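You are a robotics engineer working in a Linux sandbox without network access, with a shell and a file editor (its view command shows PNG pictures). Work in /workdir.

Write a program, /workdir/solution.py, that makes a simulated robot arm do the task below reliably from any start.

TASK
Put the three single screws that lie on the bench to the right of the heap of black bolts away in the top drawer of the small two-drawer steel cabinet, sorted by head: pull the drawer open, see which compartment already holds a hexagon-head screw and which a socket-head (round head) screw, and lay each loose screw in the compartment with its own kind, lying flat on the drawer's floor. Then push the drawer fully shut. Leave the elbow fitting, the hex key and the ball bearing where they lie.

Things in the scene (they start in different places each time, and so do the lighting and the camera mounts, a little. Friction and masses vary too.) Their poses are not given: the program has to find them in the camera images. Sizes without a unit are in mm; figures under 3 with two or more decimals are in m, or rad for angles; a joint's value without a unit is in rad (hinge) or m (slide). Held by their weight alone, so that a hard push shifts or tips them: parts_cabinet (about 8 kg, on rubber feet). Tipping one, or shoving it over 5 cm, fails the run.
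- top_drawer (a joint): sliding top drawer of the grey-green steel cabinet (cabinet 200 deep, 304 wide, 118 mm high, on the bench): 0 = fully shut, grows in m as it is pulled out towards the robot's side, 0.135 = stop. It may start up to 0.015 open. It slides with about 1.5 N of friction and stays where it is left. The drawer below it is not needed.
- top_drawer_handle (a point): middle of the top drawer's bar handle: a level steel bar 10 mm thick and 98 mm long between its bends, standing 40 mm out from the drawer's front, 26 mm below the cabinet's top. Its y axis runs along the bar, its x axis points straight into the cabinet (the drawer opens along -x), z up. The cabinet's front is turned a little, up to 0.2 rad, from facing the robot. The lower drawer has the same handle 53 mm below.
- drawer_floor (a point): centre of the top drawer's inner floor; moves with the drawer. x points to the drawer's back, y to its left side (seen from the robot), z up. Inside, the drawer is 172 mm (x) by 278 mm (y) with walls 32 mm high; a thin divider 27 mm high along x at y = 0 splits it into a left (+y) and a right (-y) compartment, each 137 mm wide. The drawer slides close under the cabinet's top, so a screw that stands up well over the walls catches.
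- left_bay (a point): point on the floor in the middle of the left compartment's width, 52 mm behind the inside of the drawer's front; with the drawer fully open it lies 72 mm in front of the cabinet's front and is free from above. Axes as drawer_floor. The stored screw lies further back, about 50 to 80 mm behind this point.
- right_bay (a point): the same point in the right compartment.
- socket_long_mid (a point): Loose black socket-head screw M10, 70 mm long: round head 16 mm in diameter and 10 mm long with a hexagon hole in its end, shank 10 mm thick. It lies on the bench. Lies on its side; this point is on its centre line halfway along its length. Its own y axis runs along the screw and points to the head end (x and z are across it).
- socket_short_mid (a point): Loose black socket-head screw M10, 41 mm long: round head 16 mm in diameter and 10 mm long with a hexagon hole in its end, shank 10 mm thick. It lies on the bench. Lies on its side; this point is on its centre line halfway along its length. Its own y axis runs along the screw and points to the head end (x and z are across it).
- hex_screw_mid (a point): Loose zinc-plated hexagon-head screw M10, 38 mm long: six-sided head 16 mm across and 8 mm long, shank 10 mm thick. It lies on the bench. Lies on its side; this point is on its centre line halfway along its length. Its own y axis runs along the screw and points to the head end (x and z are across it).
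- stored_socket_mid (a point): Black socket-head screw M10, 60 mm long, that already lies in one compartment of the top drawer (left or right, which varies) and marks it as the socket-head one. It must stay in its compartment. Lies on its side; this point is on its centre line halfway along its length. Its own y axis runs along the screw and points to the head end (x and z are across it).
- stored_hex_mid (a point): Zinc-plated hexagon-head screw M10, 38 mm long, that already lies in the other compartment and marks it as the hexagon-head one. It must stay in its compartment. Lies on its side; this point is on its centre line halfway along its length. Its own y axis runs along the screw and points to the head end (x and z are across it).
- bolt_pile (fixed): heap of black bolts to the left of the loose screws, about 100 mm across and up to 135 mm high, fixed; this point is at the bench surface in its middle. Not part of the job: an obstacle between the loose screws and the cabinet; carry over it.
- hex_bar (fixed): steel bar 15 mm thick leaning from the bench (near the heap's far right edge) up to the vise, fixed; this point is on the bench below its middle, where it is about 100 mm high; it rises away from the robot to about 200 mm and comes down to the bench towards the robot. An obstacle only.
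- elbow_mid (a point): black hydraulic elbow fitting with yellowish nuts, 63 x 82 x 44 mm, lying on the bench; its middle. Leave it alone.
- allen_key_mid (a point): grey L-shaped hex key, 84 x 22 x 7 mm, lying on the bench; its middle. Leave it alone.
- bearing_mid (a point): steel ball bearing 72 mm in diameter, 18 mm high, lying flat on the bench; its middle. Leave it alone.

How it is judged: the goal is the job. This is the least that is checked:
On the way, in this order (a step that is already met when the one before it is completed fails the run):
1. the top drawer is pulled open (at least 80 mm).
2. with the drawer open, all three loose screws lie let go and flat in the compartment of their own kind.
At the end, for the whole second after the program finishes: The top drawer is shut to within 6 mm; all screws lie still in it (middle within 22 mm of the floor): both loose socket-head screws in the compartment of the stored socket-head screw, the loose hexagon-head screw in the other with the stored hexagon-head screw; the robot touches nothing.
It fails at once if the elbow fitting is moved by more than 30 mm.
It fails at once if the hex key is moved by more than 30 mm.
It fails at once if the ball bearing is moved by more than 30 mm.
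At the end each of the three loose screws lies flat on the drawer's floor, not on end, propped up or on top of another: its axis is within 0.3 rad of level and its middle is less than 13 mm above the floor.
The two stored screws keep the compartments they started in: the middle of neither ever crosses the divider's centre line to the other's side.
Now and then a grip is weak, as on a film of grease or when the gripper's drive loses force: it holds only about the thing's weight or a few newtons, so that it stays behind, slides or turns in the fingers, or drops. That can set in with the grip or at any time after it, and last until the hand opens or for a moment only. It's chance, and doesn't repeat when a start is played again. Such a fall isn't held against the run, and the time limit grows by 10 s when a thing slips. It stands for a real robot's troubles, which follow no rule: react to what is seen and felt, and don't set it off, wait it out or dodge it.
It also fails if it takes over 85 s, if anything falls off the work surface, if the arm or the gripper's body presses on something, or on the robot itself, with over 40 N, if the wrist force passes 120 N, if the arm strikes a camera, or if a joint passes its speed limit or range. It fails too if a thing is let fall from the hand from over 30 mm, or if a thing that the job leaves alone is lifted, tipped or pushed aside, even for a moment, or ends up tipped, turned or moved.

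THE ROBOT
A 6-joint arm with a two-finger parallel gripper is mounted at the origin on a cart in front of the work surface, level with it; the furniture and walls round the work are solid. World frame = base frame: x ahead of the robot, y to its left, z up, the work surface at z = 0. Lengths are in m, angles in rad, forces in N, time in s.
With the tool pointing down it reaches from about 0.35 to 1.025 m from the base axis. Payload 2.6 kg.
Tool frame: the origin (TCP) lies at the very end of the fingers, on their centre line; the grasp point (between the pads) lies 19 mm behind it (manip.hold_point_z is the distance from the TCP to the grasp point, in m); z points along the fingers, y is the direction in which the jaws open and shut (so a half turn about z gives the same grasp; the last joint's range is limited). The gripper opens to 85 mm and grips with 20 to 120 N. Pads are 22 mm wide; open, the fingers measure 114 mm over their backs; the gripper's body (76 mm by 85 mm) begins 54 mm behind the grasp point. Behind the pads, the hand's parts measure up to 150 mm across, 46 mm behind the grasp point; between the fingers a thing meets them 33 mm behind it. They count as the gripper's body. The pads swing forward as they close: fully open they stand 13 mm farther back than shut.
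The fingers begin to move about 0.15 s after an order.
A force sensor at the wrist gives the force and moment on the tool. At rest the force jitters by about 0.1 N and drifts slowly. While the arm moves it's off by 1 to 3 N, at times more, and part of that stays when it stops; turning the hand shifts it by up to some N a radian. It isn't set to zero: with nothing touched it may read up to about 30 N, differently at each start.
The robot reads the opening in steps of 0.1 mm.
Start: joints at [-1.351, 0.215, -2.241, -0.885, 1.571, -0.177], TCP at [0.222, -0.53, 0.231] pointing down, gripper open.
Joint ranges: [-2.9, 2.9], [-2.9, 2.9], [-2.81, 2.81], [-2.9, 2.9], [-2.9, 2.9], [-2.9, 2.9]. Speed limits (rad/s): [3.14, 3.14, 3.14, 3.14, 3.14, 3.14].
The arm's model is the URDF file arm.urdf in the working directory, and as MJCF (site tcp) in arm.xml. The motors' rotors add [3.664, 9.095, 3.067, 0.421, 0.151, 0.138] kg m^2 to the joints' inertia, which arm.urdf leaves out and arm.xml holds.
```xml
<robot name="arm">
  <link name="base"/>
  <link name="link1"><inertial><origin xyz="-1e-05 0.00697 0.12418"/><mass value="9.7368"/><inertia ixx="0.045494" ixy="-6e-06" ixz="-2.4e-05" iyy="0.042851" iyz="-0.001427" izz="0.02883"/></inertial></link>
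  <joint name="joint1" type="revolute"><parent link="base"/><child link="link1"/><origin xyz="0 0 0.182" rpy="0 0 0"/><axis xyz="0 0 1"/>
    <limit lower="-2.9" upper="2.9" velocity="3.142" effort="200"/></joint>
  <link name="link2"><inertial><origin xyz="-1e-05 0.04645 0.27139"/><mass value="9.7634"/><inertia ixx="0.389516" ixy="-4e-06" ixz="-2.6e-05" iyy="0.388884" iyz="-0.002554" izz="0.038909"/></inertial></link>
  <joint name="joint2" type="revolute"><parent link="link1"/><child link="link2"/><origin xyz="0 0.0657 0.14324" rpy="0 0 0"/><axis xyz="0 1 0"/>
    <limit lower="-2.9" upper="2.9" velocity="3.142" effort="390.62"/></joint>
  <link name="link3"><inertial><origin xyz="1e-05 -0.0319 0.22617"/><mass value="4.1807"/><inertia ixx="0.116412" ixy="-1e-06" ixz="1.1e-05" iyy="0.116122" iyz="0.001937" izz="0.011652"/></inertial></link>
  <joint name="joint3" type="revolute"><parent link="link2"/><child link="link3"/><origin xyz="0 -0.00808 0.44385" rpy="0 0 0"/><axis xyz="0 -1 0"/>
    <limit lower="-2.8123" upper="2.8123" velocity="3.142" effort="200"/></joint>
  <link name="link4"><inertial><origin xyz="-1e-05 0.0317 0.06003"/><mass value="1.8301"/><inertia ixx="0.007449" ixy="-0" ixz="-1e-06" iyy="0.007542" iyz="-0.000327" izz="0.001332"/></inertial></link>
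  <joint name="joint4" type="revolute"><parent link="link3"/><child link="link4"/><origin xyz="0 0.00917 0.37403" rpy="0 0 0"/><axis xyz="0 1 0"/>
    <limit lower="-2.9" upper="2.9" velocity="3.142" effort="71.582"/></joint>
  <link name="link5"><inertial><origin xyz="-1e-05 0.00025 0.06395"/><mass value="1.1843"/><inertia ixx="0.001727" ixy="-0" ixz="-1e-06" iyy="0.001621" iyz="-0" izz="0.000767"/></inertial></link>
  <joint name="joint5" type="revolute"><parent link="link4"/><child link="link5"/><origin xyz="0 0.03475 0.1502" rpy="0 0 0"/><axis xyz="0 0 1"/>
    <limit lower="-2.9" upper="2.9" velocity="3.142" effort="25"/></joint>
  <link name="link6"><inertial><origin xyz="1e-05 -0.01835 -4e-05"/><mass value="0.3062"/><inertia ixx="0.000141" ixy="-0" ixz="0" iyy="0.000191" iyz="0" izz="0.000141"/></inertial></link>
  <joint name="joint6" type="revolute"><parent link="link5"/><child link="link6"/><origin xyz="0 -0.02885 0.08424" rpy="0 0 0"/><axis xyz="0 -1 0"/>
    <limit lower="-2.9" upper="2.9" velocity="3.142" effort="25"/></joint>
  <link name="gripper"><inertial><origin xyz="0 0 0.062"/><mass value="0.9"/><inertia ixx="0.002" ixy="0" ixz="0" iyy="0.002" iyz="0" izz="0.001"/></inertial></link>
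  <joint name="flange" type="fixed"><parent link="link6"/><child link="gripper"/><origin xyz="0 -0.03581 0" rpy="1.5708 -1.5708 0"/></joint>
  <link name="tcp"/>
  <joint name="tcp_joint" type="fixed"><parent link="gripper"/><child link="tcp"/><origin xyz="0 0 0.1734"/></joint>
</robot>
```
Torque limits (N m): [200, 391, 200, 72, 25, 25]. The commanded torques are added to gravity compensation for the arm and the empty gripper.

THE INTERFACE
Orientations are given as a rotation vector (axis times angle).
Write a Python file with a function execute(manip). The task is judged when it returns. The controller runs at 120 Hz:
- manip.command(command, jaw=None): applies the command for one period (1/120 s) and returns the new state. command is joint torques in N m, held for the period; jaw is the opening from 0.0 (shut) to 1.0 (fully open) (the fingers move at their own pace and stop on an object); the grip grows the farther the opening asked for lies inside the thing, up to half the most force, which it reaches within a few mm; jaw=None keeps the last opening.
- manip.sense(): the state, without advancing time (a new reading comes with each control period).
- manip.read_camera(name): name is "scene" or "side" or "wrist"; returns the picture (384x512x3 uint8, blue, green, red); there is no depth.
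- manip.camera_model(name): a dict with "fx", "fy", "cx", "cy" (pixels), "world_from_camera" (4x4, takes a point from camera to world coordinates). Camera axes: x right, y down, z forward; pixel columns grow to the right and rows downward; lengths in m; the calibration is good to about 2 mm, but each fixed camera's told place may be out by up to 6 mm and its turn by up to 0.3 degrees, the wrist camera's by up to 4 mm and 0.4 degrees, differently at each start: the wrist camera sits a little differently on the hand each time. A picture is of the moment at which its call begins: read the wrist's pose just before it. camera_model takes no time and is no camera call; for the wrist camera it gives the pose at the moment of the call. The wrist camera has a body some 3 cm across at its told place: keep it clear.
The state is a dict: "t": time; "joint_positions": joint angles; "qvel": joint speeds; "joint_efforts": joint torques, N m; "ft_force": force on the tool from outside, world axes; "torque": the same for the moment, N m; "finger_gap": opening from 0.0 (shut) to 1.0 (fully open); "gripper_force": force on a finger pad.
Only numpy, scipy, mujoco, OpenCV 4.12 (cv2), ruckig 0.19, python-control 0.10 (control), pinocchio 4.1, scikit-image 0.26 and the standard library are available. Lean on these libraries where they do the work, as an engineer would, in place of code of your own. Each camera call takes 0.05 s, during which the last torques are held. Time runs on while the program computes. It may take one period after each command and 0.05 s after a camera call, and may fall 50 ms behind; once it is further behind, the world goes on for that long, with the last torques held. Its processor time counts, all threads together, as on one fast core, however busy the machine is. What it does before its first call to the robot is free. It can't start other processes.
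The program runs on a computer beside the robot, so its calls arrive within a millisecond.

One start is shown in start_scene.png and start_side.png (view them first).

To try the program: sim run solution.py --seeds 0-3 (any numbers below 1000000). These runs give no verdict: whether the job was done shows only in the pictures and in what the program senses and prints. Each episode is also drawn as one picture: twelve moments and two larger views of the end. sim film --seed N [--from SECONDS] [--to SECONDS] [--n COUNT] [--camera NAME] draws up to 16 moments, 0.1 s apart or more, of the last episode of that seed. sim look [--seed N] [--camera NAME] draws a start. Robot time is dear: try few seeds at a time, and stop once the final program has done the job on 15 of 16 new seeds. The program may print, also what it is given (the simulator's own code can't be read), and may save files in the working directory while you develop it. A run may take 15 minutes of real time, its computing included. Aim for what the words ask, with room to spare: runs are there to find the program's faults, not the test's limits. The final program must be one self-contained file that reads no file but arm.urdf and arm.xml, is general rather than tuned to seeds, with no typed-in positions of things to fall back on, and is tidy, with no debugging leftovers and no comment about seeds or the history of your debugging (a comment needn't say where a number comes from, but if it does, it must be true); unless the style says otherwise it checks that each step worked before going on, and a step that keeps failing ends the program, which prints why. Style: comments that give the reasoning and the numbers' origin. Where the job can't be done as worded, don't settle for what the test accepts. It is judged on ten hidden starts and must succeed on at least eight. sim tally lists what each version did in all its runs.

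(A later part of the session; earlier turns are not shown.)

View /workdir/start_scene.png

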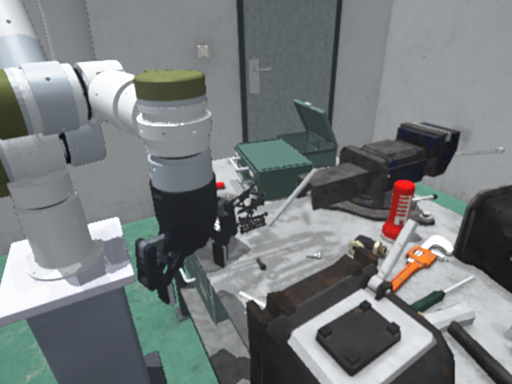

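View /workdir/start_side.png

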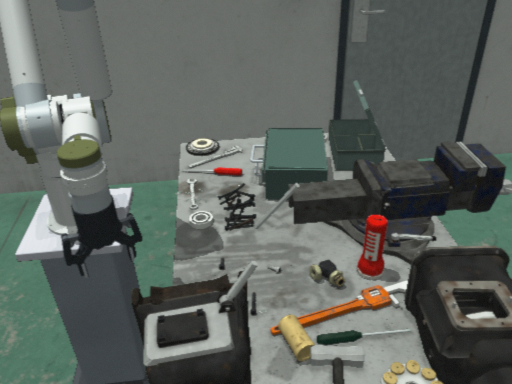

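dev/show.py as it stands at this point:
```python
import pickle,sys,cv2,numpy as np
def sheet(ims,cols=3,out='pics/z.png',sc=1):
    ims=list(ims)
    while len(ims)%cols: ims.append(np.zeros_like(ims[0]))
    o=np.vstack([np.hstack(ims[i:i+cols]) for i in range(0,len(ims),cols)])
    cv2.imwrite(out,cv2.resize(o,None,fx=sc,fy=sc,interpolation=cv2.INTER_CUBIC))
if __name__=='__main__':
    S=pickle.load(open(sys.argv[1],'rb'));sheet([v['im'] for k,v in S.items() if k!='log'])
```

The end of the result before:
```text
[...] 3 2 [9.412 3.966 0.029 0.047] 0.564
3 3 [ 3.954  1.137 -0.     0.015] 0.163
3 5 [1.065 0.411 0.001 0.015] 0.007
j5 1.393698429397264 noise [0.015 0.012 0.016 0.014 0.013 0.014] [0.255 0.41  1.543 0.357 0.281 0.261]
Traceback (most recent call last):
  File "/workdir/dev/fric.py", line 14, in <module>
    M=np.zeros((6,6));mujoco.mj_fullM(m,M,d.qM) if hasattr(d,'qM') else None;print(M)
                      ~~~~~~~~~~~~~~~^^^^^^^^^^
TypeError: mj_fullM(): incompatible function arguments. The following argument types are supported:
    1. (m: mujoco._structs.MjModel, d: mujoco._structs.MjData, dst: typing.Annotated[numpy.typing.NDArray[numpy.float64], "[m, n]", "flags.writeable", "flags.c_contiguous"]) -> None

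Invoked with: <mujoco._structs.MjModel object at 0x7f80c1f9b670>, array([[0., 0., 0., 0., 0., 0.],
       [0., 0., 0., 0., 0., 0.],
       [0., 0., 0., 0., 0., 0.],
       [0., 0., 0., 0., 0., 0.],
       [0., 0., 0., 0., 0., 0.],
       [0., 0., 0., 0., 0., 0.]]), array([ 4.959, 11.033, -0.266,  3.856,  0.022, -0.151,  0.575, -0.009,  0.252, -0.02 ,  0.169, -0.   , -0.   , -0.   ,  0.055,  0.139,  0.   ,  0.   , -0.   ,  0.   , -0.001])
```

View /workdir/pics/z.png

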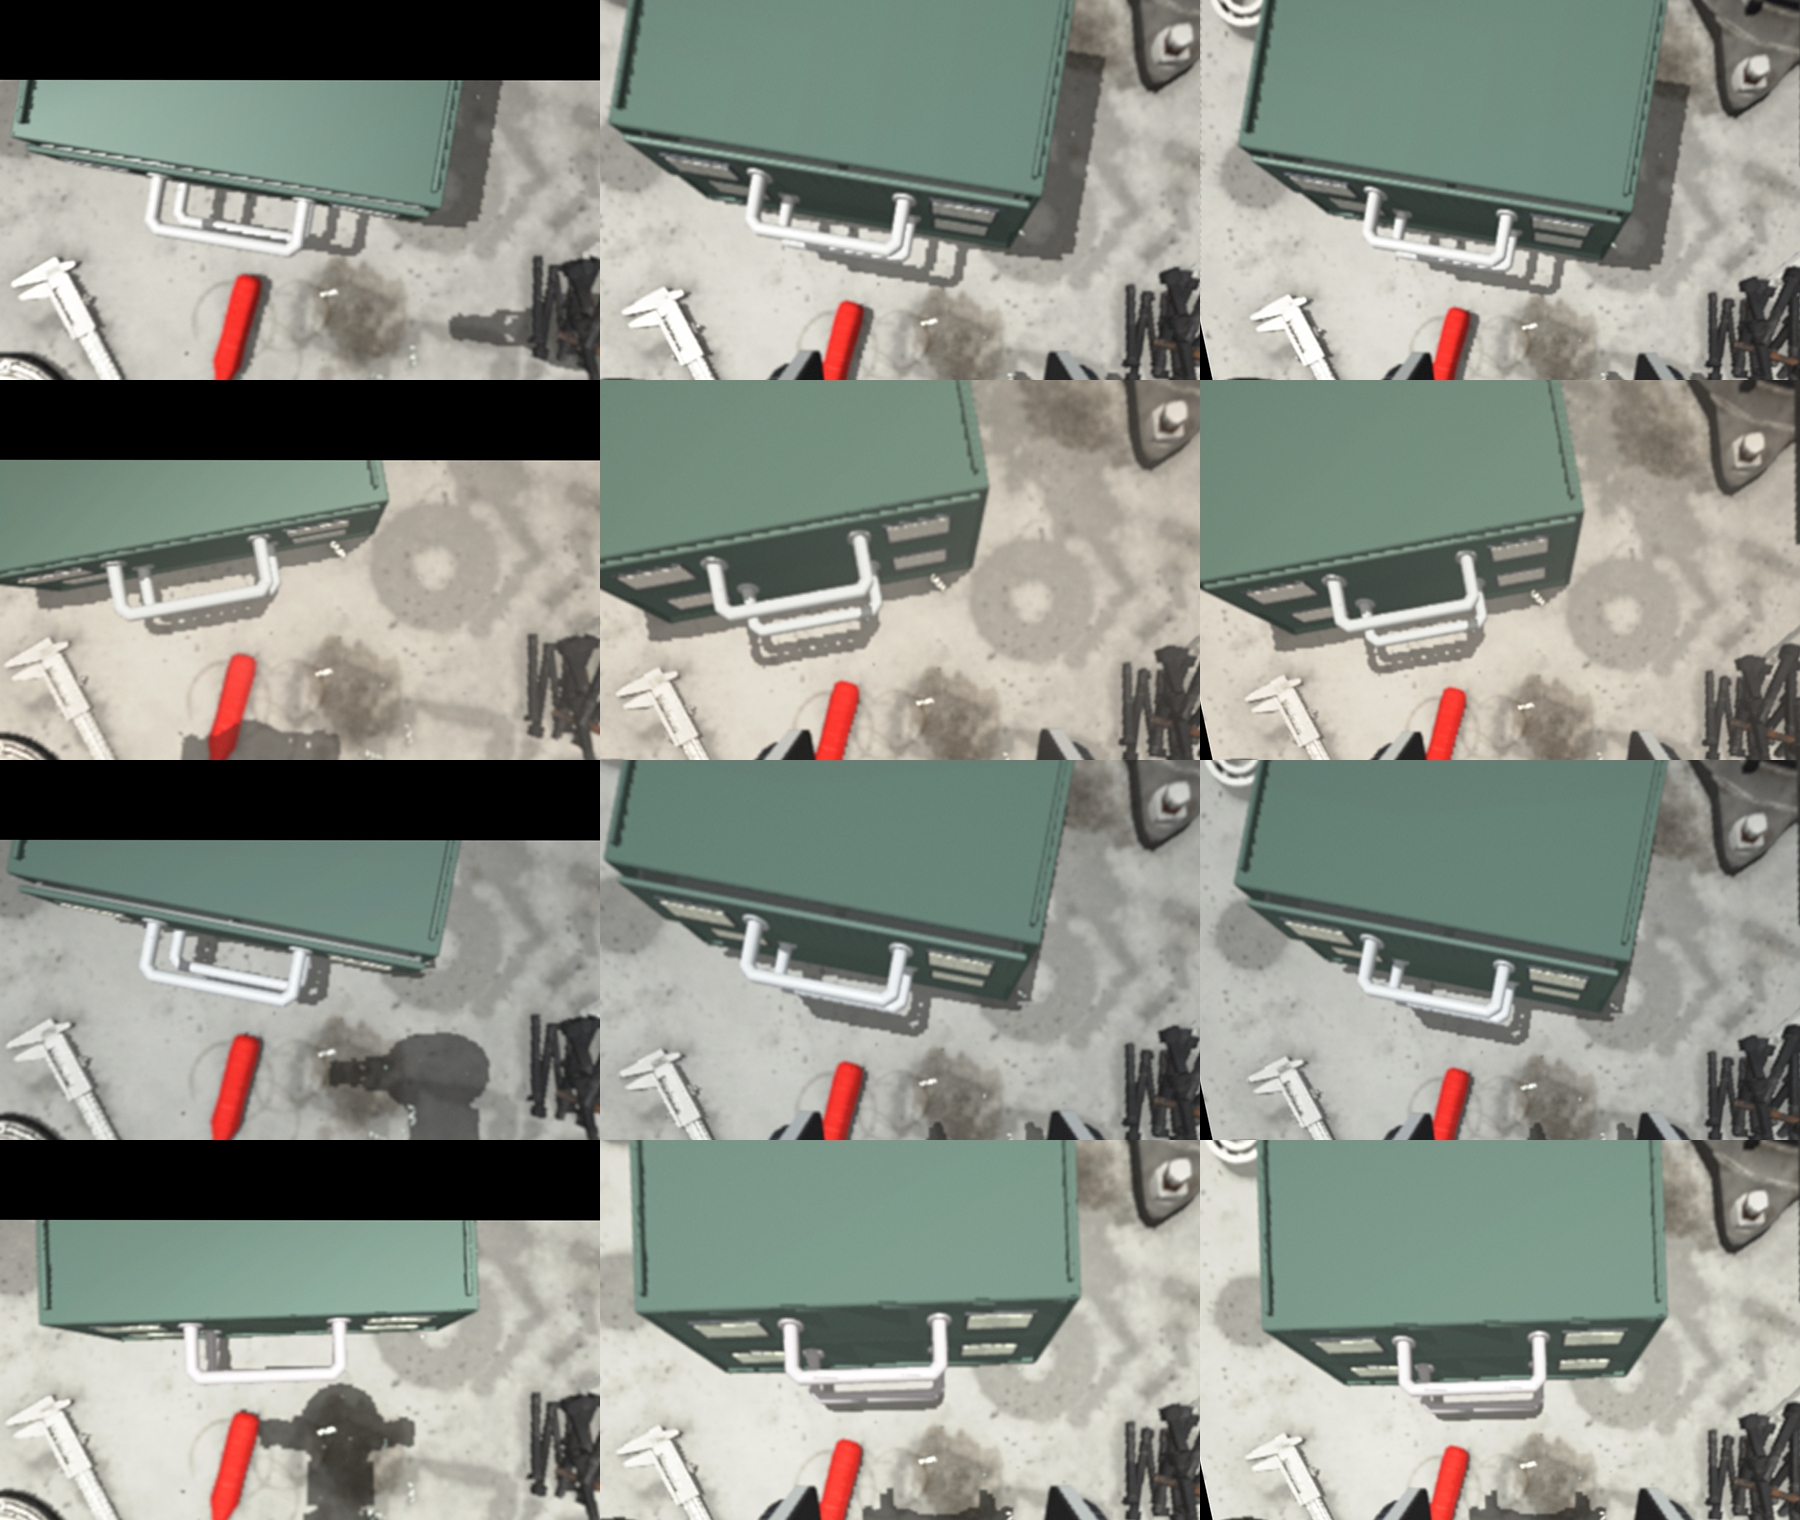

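```bash
cd /workdir; cat > dev/p_arm.py <<'E'
import cv2
import mujoco
import numpy as np
from ruckig import InputParameter, OutputParameter, Result, Ruckig, Synchronization
from scipy.optimize import least_squares
from scipy.spatial.transform import Rotation

cv2.setNumThreads(1)  # processor time is counted over all threads

# ---------------------------------------------------------------- the arm

DT = 1 / 120
JAW_SPAN = 0.085
# Joint friction (N m, N m s/rad), fitted to logged free moves. Joint 5 hardly turns with
# the tool pointing down; it is given the values of joint 6, which has the same torque limit.
DRY_FRICTION = np.array([8.36, 21.65, 9.41, 3.95, 1.06, 1.06])
VISCOUS_FRICTION = np.array([4.05, 15.4, 3.97, 1.14, 0.41, 0.41])
BANDWIDTH = 38.0  # rad/s, a twentieth of the control rate
# At the shortest radius used, 0.4 m, these add up to 2.7 rad/s on joint 6 (limit 3.14).
TRAVEL_SPEED, TURN_SPEED = 0.42, 1.65
WRIST_RANGE = 2.75  # joint 6 stops at 2.9


class Failure(Exception):
    """A step that cannot be completed; the text says why."""


def heading(angle):
    return np.array([np.cos(angle), np.sin(angle)])


def wrap(angle):
    return (angle + np.pi) % (2 * np.pi) - np.pi


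class Arm:
    """Moves the tool, always pointing down, through poses (x, y, z, yaw).

    yaw is the direction of the tool's x axis: along the pads, towards the wrist camera.
    """

    def __init__(self, manip):
        self.manip = manip
        self.model = mujoco.MjModel.from_xml_path("arm.xml")
        self.model.opt.gravity[:] = 0  # the robot adds gravity compensation itself
        self.data = mujoco.MjData(self.model)
        self.state = manip.sense()
        self.q_ref = self.state["joint_positions"].copy()
        self.qd_ref = np.zeros(6)
        self.error_sum = np.zeros(6)
        self.jaw = 1.0
        self.force = self.state["ft_force"].copy()
        tool = self.tool_frame()
        self.pose = np.r_[tool[:3, 3], np.arctan2(tool[1, 0], tool[0, 0])]
        # The start is only roughly upright; that lean is faded out over the first half second.
        self.lean = Rotation.from_matrix(tool[:3, :3] @ self.upright(self.pose[3]).T).as_rotvec()
        self.ticks = 0

    @staticmethod
    def upright(yaw):
        c, s = np.cos(yaw), np.sin(yaw)
        return np.array([[c, s, 0], [s, -c, 0], [0, 0, -1.0]])

    @property
    def gap(self):
        return self.state["finger_gap"] * JAW_SPAN

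    def tool_frame(self, q=None):
        self.data.qpos[:] = self.state["joint_positions"] if q is None else q
        mujoco.mj_kinematics(self.model, self.data)
        frame = np.eye(4)
        frame[:3, :3] = self.data.site_xmat[0].reshape(3, 3)
        frame[:3, 3] = self.data.site_xpos[0]
        return frame

    def step(self, pose, velocity=(0, 0, 0, 0)):
        """One control period of computed-torque tracking."""
        wanted = self.upright(pose[3])
        self.ticks += 1
        if self.ticks < 60:
            fade = 0.5 + 0.5 * np.cos(np.pi * self.ticks / 60)
            wanted = Rotation.from_rotvec(self.lean * fade).as_matrix() @ wanted
        jac = np.zeros((6, 6))
        for _ in range(2):  # Newton steps from the last solution, at most 4 mm away
            tool = self.tool_frame(self.q_ref)
            turn = wanted @ tool[:3, :3].T
            turn = 0.5 * (turn - turn.T)
            mujoco.mj_comPos(self.model, self.data)
            mujoco.mj_jacSite(self.model, self.data, jac[:3], jac[3:], 0)
            miss = np.r_[pose[:3] - tool[:3, 3], turn[2, 1], turn[0, 2], turn[1, 0]]
            self.q_ref = self.q_ref + np.linalg.solve(jac, miss)
        qd_ref = np.linalg.solve(jac, np.r_[velocity[:3], 0, 0, velocity[3]])
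        qdd_ref = (qd_ref - self.qd_ref) / DT
        self.qd_ref, self.pose = qd_ref, np.array(pose)

        q, qd = self.state["joint_positions"], self.state["qvel"]
        error = self.q_ref - q
        self.error_sum = np.clip(self.error_sum + error * DT, -4e-4, 4e-4)
        self.data.qpos[:], self.data.qvel[:] = q, qd
        self.data.qacc[:] = (qdd_ref + BANDWIDTH**2 * (error + 5 * self.error_sum)
                             + 1.7 * BANDWIDTH * (qd_ref - qd))
        mujoco.mj_inverse(self.model, self.data)
        # Cancel a little less than all of the friction, so the rest keeps a joint from hunting.
        friction = 0.9 * DRY_FRICTION * np.tanh((qd_ref + 10 * error) / 0.008)
        torque = self.data.qfrc_inverse + friction + VISCOUS_FRICTION * qd_ref
        self.state = self.manip.command(torque, self.jaw)
        self.force += 0.4 * (self.state["ft_force"] - self.force)

    def wait(self, seconds):
        for _ in range(round(seconds / DT)):
            self.step(self.pose)

    def move(self, *poses, speed=TRAVEL_SPEED, accel=1.6, until=None):
        """Go through the poses in straight lines, rounding each corner by some 3 cm.

        Stops dead and returns True as soon as until() holds.
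        """
        planner, now, nxt = Ruckig(4, DT), InputParameter(4), OutputParameter(4)
        now.current_position = self.pose.tolist()
        now.synchronization = Synchronization.Phase
        now.max_acceleration = [accel] * 3 + [6.0]
        now.max_jerk = [12 * accel] * 3 + [60.0]
        stopped = False
        for index, pose in enumerate(poses):
            pose = np.array(pose, float)
            leg = pose[:3] - self.pose[:3]
            # Ruckig limits each axis alone; scale so that the limit holds along the line.
            share = max(np.abs(leg).max() / (np.linalg.norm(leg) + 1e-9), 0.57)
            now.max_velocity = [speed * share] * 3 + [TURN_SPEED]
            now.target_position = pose.tolist()
            result = Result.Working
            while result == Result.Working:
                result = planner.update(now, nxt)
                nxt.pass_to_input(now)
                self.step(np.array(nxt.new_position), np.array(nxt.new_velocity))
                if until is not None and until():
                    self.qd_ref = np.zeros(6)
                    return True
                left = np.abs(pose - self.pose)
                if index < len(poses) - 1 and left[:3].max() < 0.03 and left[3] < 0.3:
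                    break
        return stopped

    def feel(self, pose, direction, limit, speed):
        """Move slowly until the tool feels `limit` N along `direction`; True if it did."""
        self.wait(0.05)
        rest = self.force.copy()  # the sensor has no zero of its own
        return self.move(pose, speed=speed, accel=0.6,
                         until=lambda: (self.force - rest) @ direction > limit)

    def shifted(self, xy=(0, 0), z=None):
        return np.r_[self.pose[:2] + xy, self.pose[2] if z is None else z, self.pose[3]]

    def set_gap(self, gap):
        """Order an opening without waiting for it."""
        self.jaw = gap / JAW_SPAN

    def await_fingers(self):
        """Wait for the 0.15 s the fingers take to react, then until they stand still."""
        self.wait(0.22)
        for _ in range(20):
            before = self.gap
            self.wait(0.06)
            if abs(self.gap - before) < 0.00025:
                break


E
cat > dev/p_cam.py <<'E'
# ---------------------------------------------------------------- the wrist camera

class Frame:
    """A level frame: origin (x, y) and the direction of its x axis."""

    def __init__(self, origin, angle=0.0):
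        self.origin, self.angle = np.array(origin, float), angle
        self.axes = np.c_[heading(angle), heading(angle + np.pi / 2)]

    def to_world(self, xy):
        return self.origin + np.asarray(xy) @ self.axes.T

    def to_local(self, xy):
        return (np.asarray(xy) - self.origin) @ self.axes


def transform(matrix, points):
    points = np.asarray(points, float)
    return cv2.perspectiveTransform(points.reshape(-1, 1, 2), matrix).reshape(points.shape)


class View:
    """One wrist picture and the camera's pose at that moment."""

    def __init__(self, image, model):
        self.image = image
        self.told_pose = model["world_from_camera"]
        self.lens = np.array([[model["fx"], 0, model["cx"]], [0, model["fy"], model["cy"]], [0, 0, 1]])
        self.correct(np.zeros(6))

    def correct(self, mount_error):
        """Apply the mount's error: a shift and a rotation vector in the camera's axes."""
        error = np.eye(4)
        error[:3, 3] = mount_error[:3]
        error[:3, :3] = cv2.Rodrigues(np.array(mount_error[3:]))[0]
        self.pose = self.told_pose @ error

    def pixel_from_plane(self, z):
        p = self.lens @ np.linalg.inv(self.pose)[:3]
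        return np.c_[p[:, 0], p[:, 1], p[:, 2] * z + p[:, 3]]

    def plan(self, z, frame, half_size, scale):
        """Redraw the picture as a true-to-scale plan of the level plane at height z.

        Columns run along the frame's x, rows along its y. Returns the plan, where it is valid
        (inside the picture and clear of the fingers), and the map from its pixels to the world.
        """
        size = tuple(int(2 * h / scale) + 1 for h in half_size)
        to_world = np.eye(3)
        to_world[:2, :2] = frame.axes * scale
        to_world[:2, 2] = frame.to_world(-np.array(half_size))
        warp = self.pixel_from_plane(z) @ to_world
        plan = cv2.warpPerspective(self.image, warp, size, borderMode=cv2.BORDER_REPLICATE,
                                   flags=cv2.INTER_LINEAR | cv2.WARP_INVERSE_MAP)
        clear = np.zeros(self.image.shape[:2], np.uint8)
        clear[:FINGER_ROW] = 1
        valid = cv2.warpPerspective(clear, warp, size, flags=cv2.INTER_NEAREST | cv2.WARP_INVERSE_MAP)
        return plan, valid, to_world


FINGER_ROW = 220  # the fingertips never reach above this row of the picture


def log_grey(image):
    """On a log scale a contrast is the same in full light and in shadow."""
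    return np.log(cv2.cvtColor(image, cv2.COLOR_BGR2GRAY).astype(np.float32) + 10)


def calibrate(views, area):
    """Find the camera mount's error: with it, marks on the bench fall on the same spot in all views."""
    plans = []
    for view in views:
        plan, valid, to_world = view.plan(0.0, area, (0.16, 0.16), 0.001)
        grey = log_grey(plan)
        detail = cv2.GaussianBlur(grey, (0, 0), 1.0) - cv2.GaussianBlur(grey, (0, 0), 6)
        plans.append(((128 + 127 * np.tanh(8 * detail)).astype(np.uint8),
                      cv2.erode(valid, np.ones((21, 21), np.uint8))))
    pairs = []
    for i in range(len(views)):
        for j in range(i):
            (a, valid_a), (b, valid_b) = plans[i], plans[j]
            marks = cv2.goodFeaturesToTrack(a, 150, 0.01, 14, mask=valid_a & valid_b, blockSize=9)
            if marks is None:
                continue
            found, ok, mismatch = cv2.calcOpticalFlowPyrLK(a, b, marks, None, winSize=(21, 21), maxLevel=2)
            good = (ok.ravel() == 1) & (mismatch.ravel() < 9)
            if good.any():
                pairs.append([(k, transform(views[k].pixel_from_plane(0.0) @ to_world, points[good, 0]))
                              for k, points in ((i, marks), (j, found))])
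    if sum(len(pair[0][1]) for pair in pairs) < 30:
        raise Failure("too few marks on the bench to calibrate the wrist camera")
    tolerance = np.array([0.004] * 3 + [np.radians(0.4)] * 3)  # as stated for the mount

    def misfit(x):
        for view in views:
            view.correct(x * tolerance)
        back = [np.linalg.inv(view.pixel_from_plane(0.0)) for view in views]
        gaps = [transform(back[i], a) - transform(back[j], b) for (i, a), (j, b) in pairs]
        return np.r_[np.concatenate(gaps).ravel() / 0.0004, x]

    # Shadows and things that stand above the bench give false matches: hence the robust losses.
    fit = least_squares(misfit, np.zeros(6), loss="soft_l1", max_nfev=12, diff_step=None)
    fit = least_squares(misfit, fit.x, loss="cauchy", max_nfev=12)
    calibrate.r=misfit(fit.x)
    return fit.x * tolerance


E
cat > dev/s2.py <<'E'
import pickle,os
def execute(m):
    a=Arm(m);S={};log=[];st=a.step
    def step(*k):
        q=a.state['joint_positions'];st(*k);log.append(np.r_[a.state['t'],a.q_ref-q,a.state['qvel'],a.state['ft_force']])
    a.step=step
    def snap(k,n='wrist'):
        a.wait(.1);c=m.camera_model(n);S[k]=dict(c=c,im=m.read_camera(n),T=a.tool_frame());print(k,a.state['t'].__round__(2),(a.tool_frame()[:3,3]-a.pose[:3]).round(5))
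    a.move([.26,-.46,.31,-1.2],[.45,-.36,.28,-1.5]);snap('a')
    a.move([.46,-.37,.24,-.4]);snap('b')
    a.move([.49,-.33,.29,.9]);snap('c')
    a.move([.50,-.36,.16,1.57]);snap('d')
    a.move([.49,-.39,.12,0]);snap('e')
    a.move([.45,-.33,.3,0],[.5,-.2,.32,0]);snap('f')
    a.move([.59,.15,.3,0]);snap('g')
    a.move([.42,.15,.22,1.57]);snap('h');snap('side','side')
    S['log']=np.array(log)
    pickle.dump(S,open('data/b%d.pkl'%len([f for f in os.listdir('data') if f[0]=='b']),'wb'))
E
cat dev/p_arm.py dev/p_cam.py dev/s2.py > probe.py; sim run probe.py --seeds 4-7; python dev/show.py data/b0.pkl
```

View /workdir/pics/z.png

```text
seed 4: ran (11.86 s)
  peaks (forces smoothed over 0.04 s; joint_speed as a share of its limit): {'wrist_N': 85.75, 'joint_speed': 0.92}
  printed:
    a 1.23 [ 0.00284 -0.00164  0.00587]
    b 2.43 [ 0.02371 -0.01331  0.05102]
    c 3.75 [-0.01195  0.00825 -0.02643]
    d 4.68 [-0.01358  0.0063  -0.02441]
    e 6.17 [ 0.03306 -0.00673  0.04504]
    f 7.53 [0.00546 0.00056 0.00892]
    g 8.88 [-0.02477 -0.01103 -0.05278]
    h 10.36 [-0.01527 -0.0023  -0.0175 ]
    side 10.51 [-0.00787 -0.00193 -0.01039]
seed 5: ran (11.86 s)
  peaks (forces smoothed over 0.04 s; joint_speed as a share of its limit): {'wrist_N': 85.88, 'joint_speed': 0.92}
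  printed:
    a 1.23 [ 0.00285 -0.00168  0.00592]
    b 2.43 [ 0.02374 -0.0134   0.05115]
    c 3.75 [-0.01191  0.00825 -0.02634]
    d 4.68 [-0.01367  0.00635 -0.02454]
    e 6.17 [ 0.03306 -0.00664  0.04496]
    f 7.53 [0.00544 0.00057 0.00883]
    g 8.88 [-0.02475 -0.01099 -0.05272]
    h 10.36 [-0.01529 -0.00233 -0.01753]
    side 10.51 [-0.00795 -0.00192 -0.01048]
seed 6: ran (11.86 s)
  peaks (forces smoothed over 0.04 s; joint_speed as a share of its limit): {'wrist_N': 85.64, 'joint_speed': 0.9}
  printed:
    a 1.23 [ 0.00281 -0.00165  0.00586]
    b 2.43 [ 0.02365 -0.01331  0.05086]
    c 3.75 [-0.01208  0.0083  -0.02669]
    d 4.68 [-0.01336  0.00625 -0.02412]
    e 6.17 [ 0.03327 -0.00634  0.04497]
    f 7.53 [0.00558 0.00061 0.00905]
    g 8.88 [-0.02482 -0.01104 -0.05293]
    h 10.36 [-0.01519 -0.00229 -0.01741]
    side 10.51 [-0.0079 -0.0019 -0.0104]
seed 7: ran (11.86 s)
  peaks (forces smoothed over 0.04 s; joint_speed as a share of its limit): {'wrist_N': 85.75, 'joint_speed': 0.91}
  printed:
    a 1.23 [ 0.00285 -0.00166  0.00592]
    b 2.43 [ 0.02372 -0.01335  0.05105]
    c 3.75 [-0.01206  0.0083  -0.02663]
    d 4.68 [-0.0134   0.00625 -0.02415]
    e 6.17 [ 0.03323 -0.00638  0.04494]
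    f 7.53 [0.00559 0.00058 0.00911]
    g 8.88 [-0.0249  -0.01107 -0.05314]
    h 10.36 [-0.01501 -0.00225 -0.01721]
    side 10.51 [-0.00768 -0.00188 -0.01016]
seed 4 drawn, picture: /workdir/pics/film_9_4.png
seed 5 drawn, picture: /workdir/pics/film_9_5.png
seed 6 drawn, picture: /workdir/pics/film_9_6.png
seed 7 drawn, picture: /workdir/pics/film_9_7.png
4 run
```

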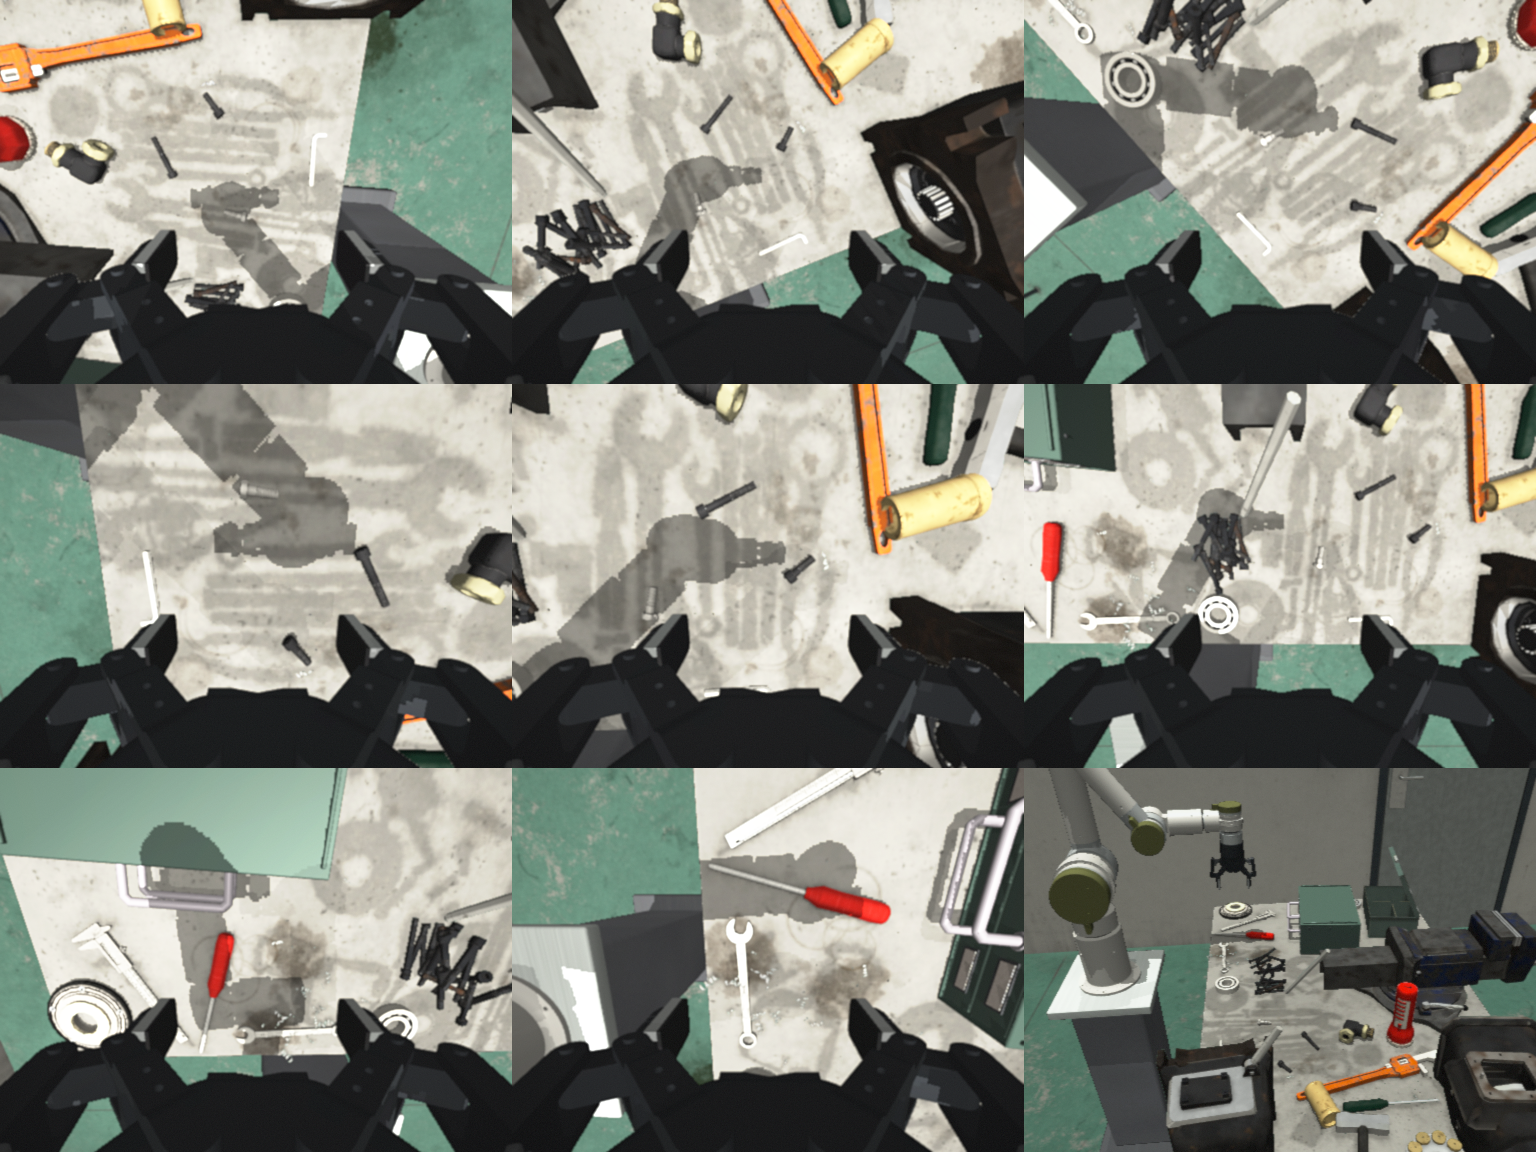

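```bash
cd /workdir; cat > dev/fric2.py <<'E'
import pickle,numpy as np,mujoco
from scipy.signal import lfilter
np.set_printoptions(precision=3,suppress=True,linewidth=200)
L=pickle.load(open('data/b0.pkl','rb'))['log']
for r in L[0:260:4]:print('%.3f'%r[0],r[1:7]*1e3,r[7:13])
m=mujoco.MjModel.from_xml_path('arm.xml');d=mujoco.MjData(m);m.opt.gravity[:]=0
L=pickle.load(open('data/sv0.pkl','rb'))['log'];q=L[:,13:19];v=L[:,19:25];tau=L[:,25:31]
ok=np.r_[np.diff(L[:,0])<.009,False]
a=np.r_[np.diff(v,axis=0)*120,np.zeros((1,6))]
T=[]
for k in range(len(L)):
    d.qpos[:]=q[k];d.qvel[:]=v[k];d.qacc[:]=a[k];mujoco.mj_inverse(m,d);T.append(d.qfrc_inverse.copy())
T=np.array(T)
for j in [0,1,2,3,5]:
    k=np.where((abs(v[:,j])>.03)&ok)[0]
    A=np.c_[np.array([tau[k-n,j] for n in range(6)]).T,np.sign(v[k,j]),v[k,j]];print(j,np.linalg.lstsq(A,T[k,j])[0])
    dq=np.gradient(q[:,j])*120
    A=np.array([dq[k-n] for n in (0,2)]).T;print('  vel lag',np.linalg.lstsq(A,v[k,j])[0])
E
python dev/fric2.py
```

```text
0.008 [ 0.002 -0.005 -0.009 -0.015  0.     0.003] [-0. -0.  0.  0.  0.  0.]
0.042 [ 0.305 -0.659 -0.139 -0.114  0.042  0.299] [ 0.03  -0.081 -0.     0.043  0.     0.018]
0.075 [ 1.081 -1.9   -0.51  -0.871  0.301  0.619] [ 0.089 -0.245 -0.026  0.162  0.     0.092]
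0.108 [ 1.325 -1.871 -0.481 -1.853  0.582  0.546] [ 0.156 -0.433 -0.045  0.316  0.     0.171]
0.142 [-0.029  0.117 -0.669 -2.311  0.47   0.394] [ 0.201 -0.574 -0.056  0.463 -0.     0.248]
0.175 [-1.365  1.956 -1.618 -1.817  0.147  0.291] [ 0.241 -0.703 -0.062  0.618  0.     0.324]
0.208 [-0.71   1.789 -2.009 -1.552  0.322  0.193] [ 0.301 -0.842 -0.053  0.785  0.     0.4  ]
0.242 [ 0.438  0.764 -0.888 -2.592  0.733  0.077] [ 0.354 -0.926 -0.     0.905 -0.     0.446]
0.275 [-0.372  0.64  -0.236 -3.162  0.444  0.011] [ 0.364 -0.931  0.031  0.92   0.     0.462]
0.308 [-1.598  1.836 -0.748 -1.973 -0.041 -0.047] [ 0.331 -0.845  0.06   0.897 -0.     0.447]
0.342 [-1.058  2.63  -1.558 -0.593 -0.123  0.011] [ 0.302 -0.688  0.073  0.797  0.     0.421]
0.375 [ 0.669  1.529 -1.018 -0.105  0.307  0.388] [ 0.346 -0.513  0.081  0.625 -0.     0.513]
0.408 [ 1.767 -1.582  0.334 -0.219  0.587  0.561] [ 0.437 -0.411  0.073  0.455 -0.     0.723]
0.442 [ 1.535 -2.982  1.916 -0.487  0.618  0.299] [ 0.539 -0.285  0.08   0.291  0.     0.949]
0.475 [ 0.014 -0.984  1.996  0.381  0.43  -0.182] [ 0.621 -0.097  0.078  0.123 -0.     1.09 ]
0.508 [-1.198  1.314  0.107  2.634  0.103 -0.433] [0.688 0.112 0.049 0.    0.    1.17 ]
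0.542 [-0.719  1.005 -0.875  2.552  0.106 -0.397] [ 0.736  0.232  0.033 -0.154 -0.     1.217]
0.575 [ 0.102 -2.144  1.564  1.189  0.125 -0.346] [ 0.756  0.233  0.07  -0.192 -0.     1.226]
0.608 [ 0.3   -4.059  3.976 -1.273  0.039 -0.233] [ 0.755  0.201  0.136 -0.175  0.     1.22 ]
0.642 [ 0.083 -1.527  2.563 -1.359  0.03  -0.098] [ 0.748  0.246  0.156 -0.183 -0.     1.218]
0.675 [-0.371  2.579 -1.769  1.632  0.005 -0.033] [ 0.737  0.34   0.123 -0.189 -0.     1.213]
0.708 [-0.452  3.435 -3.231  3.472 -0.13   0.02 ] [ 0.729  0.395  0.111 -0.174  0.     1.209]
0.742 [ 0.088 -0.055  0.287  1.289 -0.083  0.014] [ 0.73   0.366  0.17  -0.155 -0.     1.202]
0.775 [ 0.758 -3.619  3.969 -2.233  0.077 -0.013] [ 0.731  0.313  0.254 -0.151  0.     1.194]
0.808 [ 0.633 -2.464  2.72  -2.552  0.147  0.02 ] [ 0.725  0.327  0.28  -0.158  0.001  1.187]
0.842 [-0.292  2.211 -2.063  0.829  0.008 -0.013] [ 0.696  0.408  0.232 -0.159 -0.     1.17 ]
0.875 [-1.27   4.136 -4.44   3.617 -0.387 -0.062] [ 0.63   0.431  0.156 -0.147  0.     1.12 ]
0.908 [-0.823  0.415 -1.213  1.933 -0.574 -0.116] [ 0.555  0.32   0.113 -0.135 -0.     1.045]
0.942 [ 0.777 -4.47   3.737 -2.311 -0.264 -0.029] [ 0.498  0.151  0.099 -0.141 -0.     0.965]
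0.975 [ 1.406 -3.795  4.108 -3.753  0.009 -0.064] [ 0.42   0.076  0.059 -0.164 -0.     0.856]
1.008 [-0.591  2.365 -0.764 -0.237 -0.405 -0.242] [ 0.284  0.14  -0.027 -0.188 -0.001  0.647]
1.042 [-2.455  6.658 -4.57   3.875 -1.128 -0.267] [ 0.119  0.216 -0.101 -0.171 -0.     0.351]
1.075 [-0.857  2.662 -2.099  3.452 -1.011  0.146] [ 0.028  0.12  -0.061 -0.071  0.     0.108]
1.108 [ 3.242 -5.368  3.935 -2.157  0.141  0.614] [ 0.037 -0.059  0.037 -0.    -0.     0.004]
1.142 [ 4.134 -6.448  5.437 -4.627  0.896  0.758] [ 0.069 -0.117  0.078 -0.    -0.    -0.   ]
1.175 [-0.201  1.263 -0.846 -0.497  0.103  0.755] [ 0.001  0.007 -0.003 -0.     0.001  0.   ]
1.208 [-3.686  7.982 -6.813  5.096 -0.918  0.782] [-0.036  0.119 -0.084 -0.     0.     0.001]
1.292 [-1.638  4.693 -4.133  4.698 -0.444  0.762] [-0.11   0.241 -0.284  0.568 -0.     0.001]
1.325 [  6.11  -17.436  17.338 -17.052   1.189   0.068] [ 0.113 -0.314  0.274 -0.229 -0.    -0.035]
1.358 [  1.585  -9.024   8.211 -10.217   0.396  -1.046] [ 0.061 -0.201  0.175 -0.089  0.    -0.191]
1.392 [-3.832  9.836 -9.997  4.828 -0.852 -1.424] [-0.023  0.13  -0.092 -0.001  0.    -0.402]
1.425 [ -4.048  16.194 -14.366  10.161  -0.702  -1.215] [-0.049  0.334 -0.216 -0.    -0.    -0.606]
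1.458 [-0.305  0.134  0.208 -0.045 -0.091 -0.885] [-0.     0.154 -0.059 -0.132  0.    -0.803]
1.492 [  3.364 -18.145  15.435 -12.455   0.535  -0.654] [ 0.045 -0.17   0.167 -0.131 -0.    -1.   ]
1.525 [  2.721 -12.468  11.37  -12.333   0.846  -0.447] [ 0.05  -0.156  0.171 -0.156 -0.    -1.196]
1.558 [-2.542  9.915 -8.988  3.512 -0.162 -0.338] [-0.011  0.219 -0.094 -0.204 -0.    -1.395]
1.592 [ -5.529  20.063 -18.52   15.311  -1.075  -0.1  ] [-0.066  0.493 -0.292 -0.147 -0.    -1.545]
1.625 [-1.853  3.926 -3.258  6.595 -0.626  0.097] [-0.033  0.3   -0.125 -0.15   0.    -1.625]
1.658 [  4.376 -19.776  16.905 -12.118   0.707   0.196] [ 0.046 -0.118  0.176 -0.142 -0.    -1.639]
1.692 [  5.017 -18.087  15.793 -16.966   1.316   0.062] [ 0.077 -0.198  0.225 -0.193 -0.    -1.634]
1.725 [-1.896  7.719 -7.429  0.059  0.146 -0.077] [-0.007  0.195 -0.065 -0.264 -0.    -1.638]
1.758 [ -6.928  24.01  -22.185  17.145  -1.461  -0.138] [-0.083  0.557 -0.335 -0.158 -0.    -1.639]
1.792 [-3.034  9.209 -7.418  9.704 -0.931 -0.141] [-0.056  0.391 -0.176 -0.162 -0.001 -1.64 ]
1.825 [  5.163 -20.552  17.351 -11.849   0.811  -0.15 ] [ 0.048 -0.11   0.177 -0.134  0.    -1.64 ]
1.858 [  7.004 -23.778  20.188 -20.65    1.666  -0.121] [ 0.102 -0.281  0.283 -0.184 -0.001 -1.64 ]
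1.892 [-1.098  5.205 -4.769 -3.43   0.364 -0.069] [-0.     0.15  -0.035 -0.259 -0.    -1.64 ]
1.925 [ -8.33   27.741 -25.416  18.679  -1.769  -0.038] [-0.098  0.611 -0.363 -0.063 -0.    -1.639]
1.958 [ -4.541  14.766 -12.524  10.484  -1.281  -0.058] [-0.081  0.48  -0.233 -0.189  0.    -1.637]
1.992 [  5.647 -21.002  17.475 -12.954   0.805   0.14 ] [ 0.048 -0.108  0.174 -0.167  0.    -1.57 ]
2.025 [  9.    -29.907  24.711 -24.896   2.01    0.232] [ 0.126 -0.39   0.342 -0.164 -0.001 -1.434]
2.058 [-0.117  2.08  -1.933 -7.162  0.642  0.22 ] [ 0.023  0.064 -0.    -0.219  0.    -1.237]
2.092 [ -9.703  31.394 -28.469  19.982  -1.994   0.047] [-0.112  0.598 -0.375 -0.    -0.    -1.038]
2.125 [ -6.423  20.604 -17.113  14.124  -1.741  -0.137] [-0.11   0.494 -0.277 -0.     0.    -0.842]
2.158 [  5.824 -20.871  17.208 -13.942   0.718  -0.233] [ 0.04  -0.171  0.168 -0.088 -0.    -0.647]
2.192 [ 11.22  -35.94   29.502 -29.03    2.481  -0.249] [ 0.154 -0.573  0.41  -0.066  0.    -0.448]
0 [ 1.777 -0.641 -0.492 -0.158  0.331  0.192 -8.404 -4.573]
  vel lag [0.969 0.026]
1 [  1.761  -0.661  -0.26   -0.127   0.083   0.209 -21.614 -16.158]
  vel lag [ 1.003 -0.014]
2 [ 2.103 -0.896 -0.72  -0.027  0.39   0.133 -9.189 -4.141]
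  vel lag [0.937 0.07 ]
3 [ 1.645 -1.01   0.226  0.079 -0.135  0.175 -3.86  -1.14 ]
  vel lag [0.993 0.003]
5 [ 1.338 -0.4   -0.094  0.165 -0.    -0.021 -1.048 -0.414]
  vel lag [0.992 0.004]
```

```bash
cd /workdir; python - <<'E'
s=open('dev/p_arm.py').read()
a=s.index('        error = self.q_ref - q\n');b=s.index('        self.state = self.manip.command')
s=s[:a]+'''        qd_wanted = qd_ref + POSITION_GAIN * (self.q_ref - q)
        self.motor_lag = np.clip(self.motor_lag + (qd_wanted - qd) * DT, -0.01, 0.01)
        self.data.qpos[:], self.data.qvel[:] = q, qd
        self.data.qacc[:] = qdd_ref + BANDWIDTH**2 * self.motor_lag + 1.7 * BANDWIDTH * (qd_wanted - qd)
        mujoco.mj_inverse(self.model, self.data)
        # Cancel a little less than all of the friction, so the rest keeps a joint from hunting.
        friction = 0.9 * DRY_FRICTION * np.tanh(qd_wanted / 0.006) + VISCOUS_FRICTION * qd_ref
        torque = self.data.qfrc_inverse + friction
'''+s[b:]
s=s.replace('self.error_sum = np.zeros(6)','self.motor_lag = np.zeros(6)')
s=s.replace('''BANDWIDTH = 38.0  # rad/s, a twentieth of the control rate
''','''# The joints are springy (the arm rings at about 6.5 Hz), with angles read behind the spring
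# and speeds at the motor. So the fast loop is closed on the motor's speed alone, and the
# angle only steers it slowly.
BANDWIDTH = 32.0  # rad/s, motor loop
POSITION_GAIN = 6.0  # 1/s, angle loop
''')
s=s.replace("now.max_jerk = [12 * accel] * 3 + [60.0]","now.max_jerk = [6.5 * accel] * 3 + [60.0]  # a ramp as long as one swing does not ring the arm")
s=s.replace("computed-torque tracking","tracking, with inertia and friction fed forward")
open('dev/p_arm.py','w').write(s)
E
cat > dev/fake.py <<'E'
import numpy as np,mujoco,sys
np.set_printoptions(precision=2,suppress=True,linewidth=200)
exec(open('dev/p_arm.py').read())
class Fake:
    def __init__(s,beta):
        s.m=mujoco.MjModel.from_xml_path('arm.xml');s.J=s.m.dof_armature.copy();s.m.dof_armature[:]=.003;s.m.opt.timestep=DT/10;s.m.opt.integrator=3
        s.K=np.array([4000,5900,4000,1650,500,500.]);s.B=s.K*beta;s.m.dof_damping[:]=s.B
        s.d=mujoco.MjData(s.m);s.d.qpos[:]=[-1.3515,.2209,-2.2464,-.8816,1.5708,-.1775];mujoco.mj_forward(s.m,s.d)
        s.th=s.d.qpos+s.d.qfrc_bias/s.K;s.v=np.zeros(6);s.t=0;s.g=mujoco.MjData(s.m)
    def sense(s):return dict(t=s.t,joint_positions=s.d.qpos+np.random.randn(6)*1.5e-5,qvel=s.v+np.random.randn(6)*4e-4,ft_force=np.zeros(3),finger_gap=1)
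    def command(s,tau,jaw):
        s.g.qpos[:]=s.d.qpos;mujoco.mj_forward(s.m,s.g);tau=tau+s.g.qfrc_bias;h=DT/10
        for i in range(10):
            s.d.qfrc_applied[:]=s.K*(s.th-s.d.qpos)+s.B*s.v;f=s.d.qfrc_applied.copy();mujoco.mj_step(s.m,s.d)
            v=s.v+h*(tau-f+s.B*s.d.qvel-VISCOUS_FRICTION*s.v)/s.J;s.v=np.sign(v)*np.maximum(abs(v)-h*DRY_FRICTION/s.J,0);s.th=s.th+h*s.v
        s.t+=DT;return s.sense()
for beta in [.002,.005]:
  for POSITION_GAIN in [3,6]:
    a=Arm(Fake(beta));E=[];st=a.step
    def step(*k):
        e=a.tool_frame()[:3,3]-k[0][:3];st(*k);E.append(e)
    a.step=step;o=[]
    for P in [[[.26,-.46,.31,-1.2],[.45,-.36,.28,-1.5]],[[.46,-.37,.24,-.4]],[[.5,-.36,.02,1.57]],[[.5,-.36,.2,1.57],[.55,.15,.2,0]]]:
        a.move(*P);a.wait(.1);x=abs(E[-1]).max();a.wait(.4);o+=[x*1e3,abs(np.array(E[-20:])).max()*1e3]
    print(beta,POSITION_GAIN,np.array(o),abs(np.array(E)).max(0)*1e3)
E
python dev/fake.py
```

```text
0.002 3 [0.48 0.6  0.21 0.37 0.13 0.38 0.72 0.43] [0.81 0.93 2.23]
0.002 6 [0.42 0.89 0.06 0.36 0.2  0.5  0.68 0.35] [0.78 0.85 1.81]
0.005 3 [0.37 0.33 0.2  0.28 0.09 0.3  0.59 0.4 ] [0.76 0.85 2.15]
0.005 6 [0.31 0.41 0.13 0.27 0.11 0.34 0.53 0.24] [0.73 0.73 1.69]
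```

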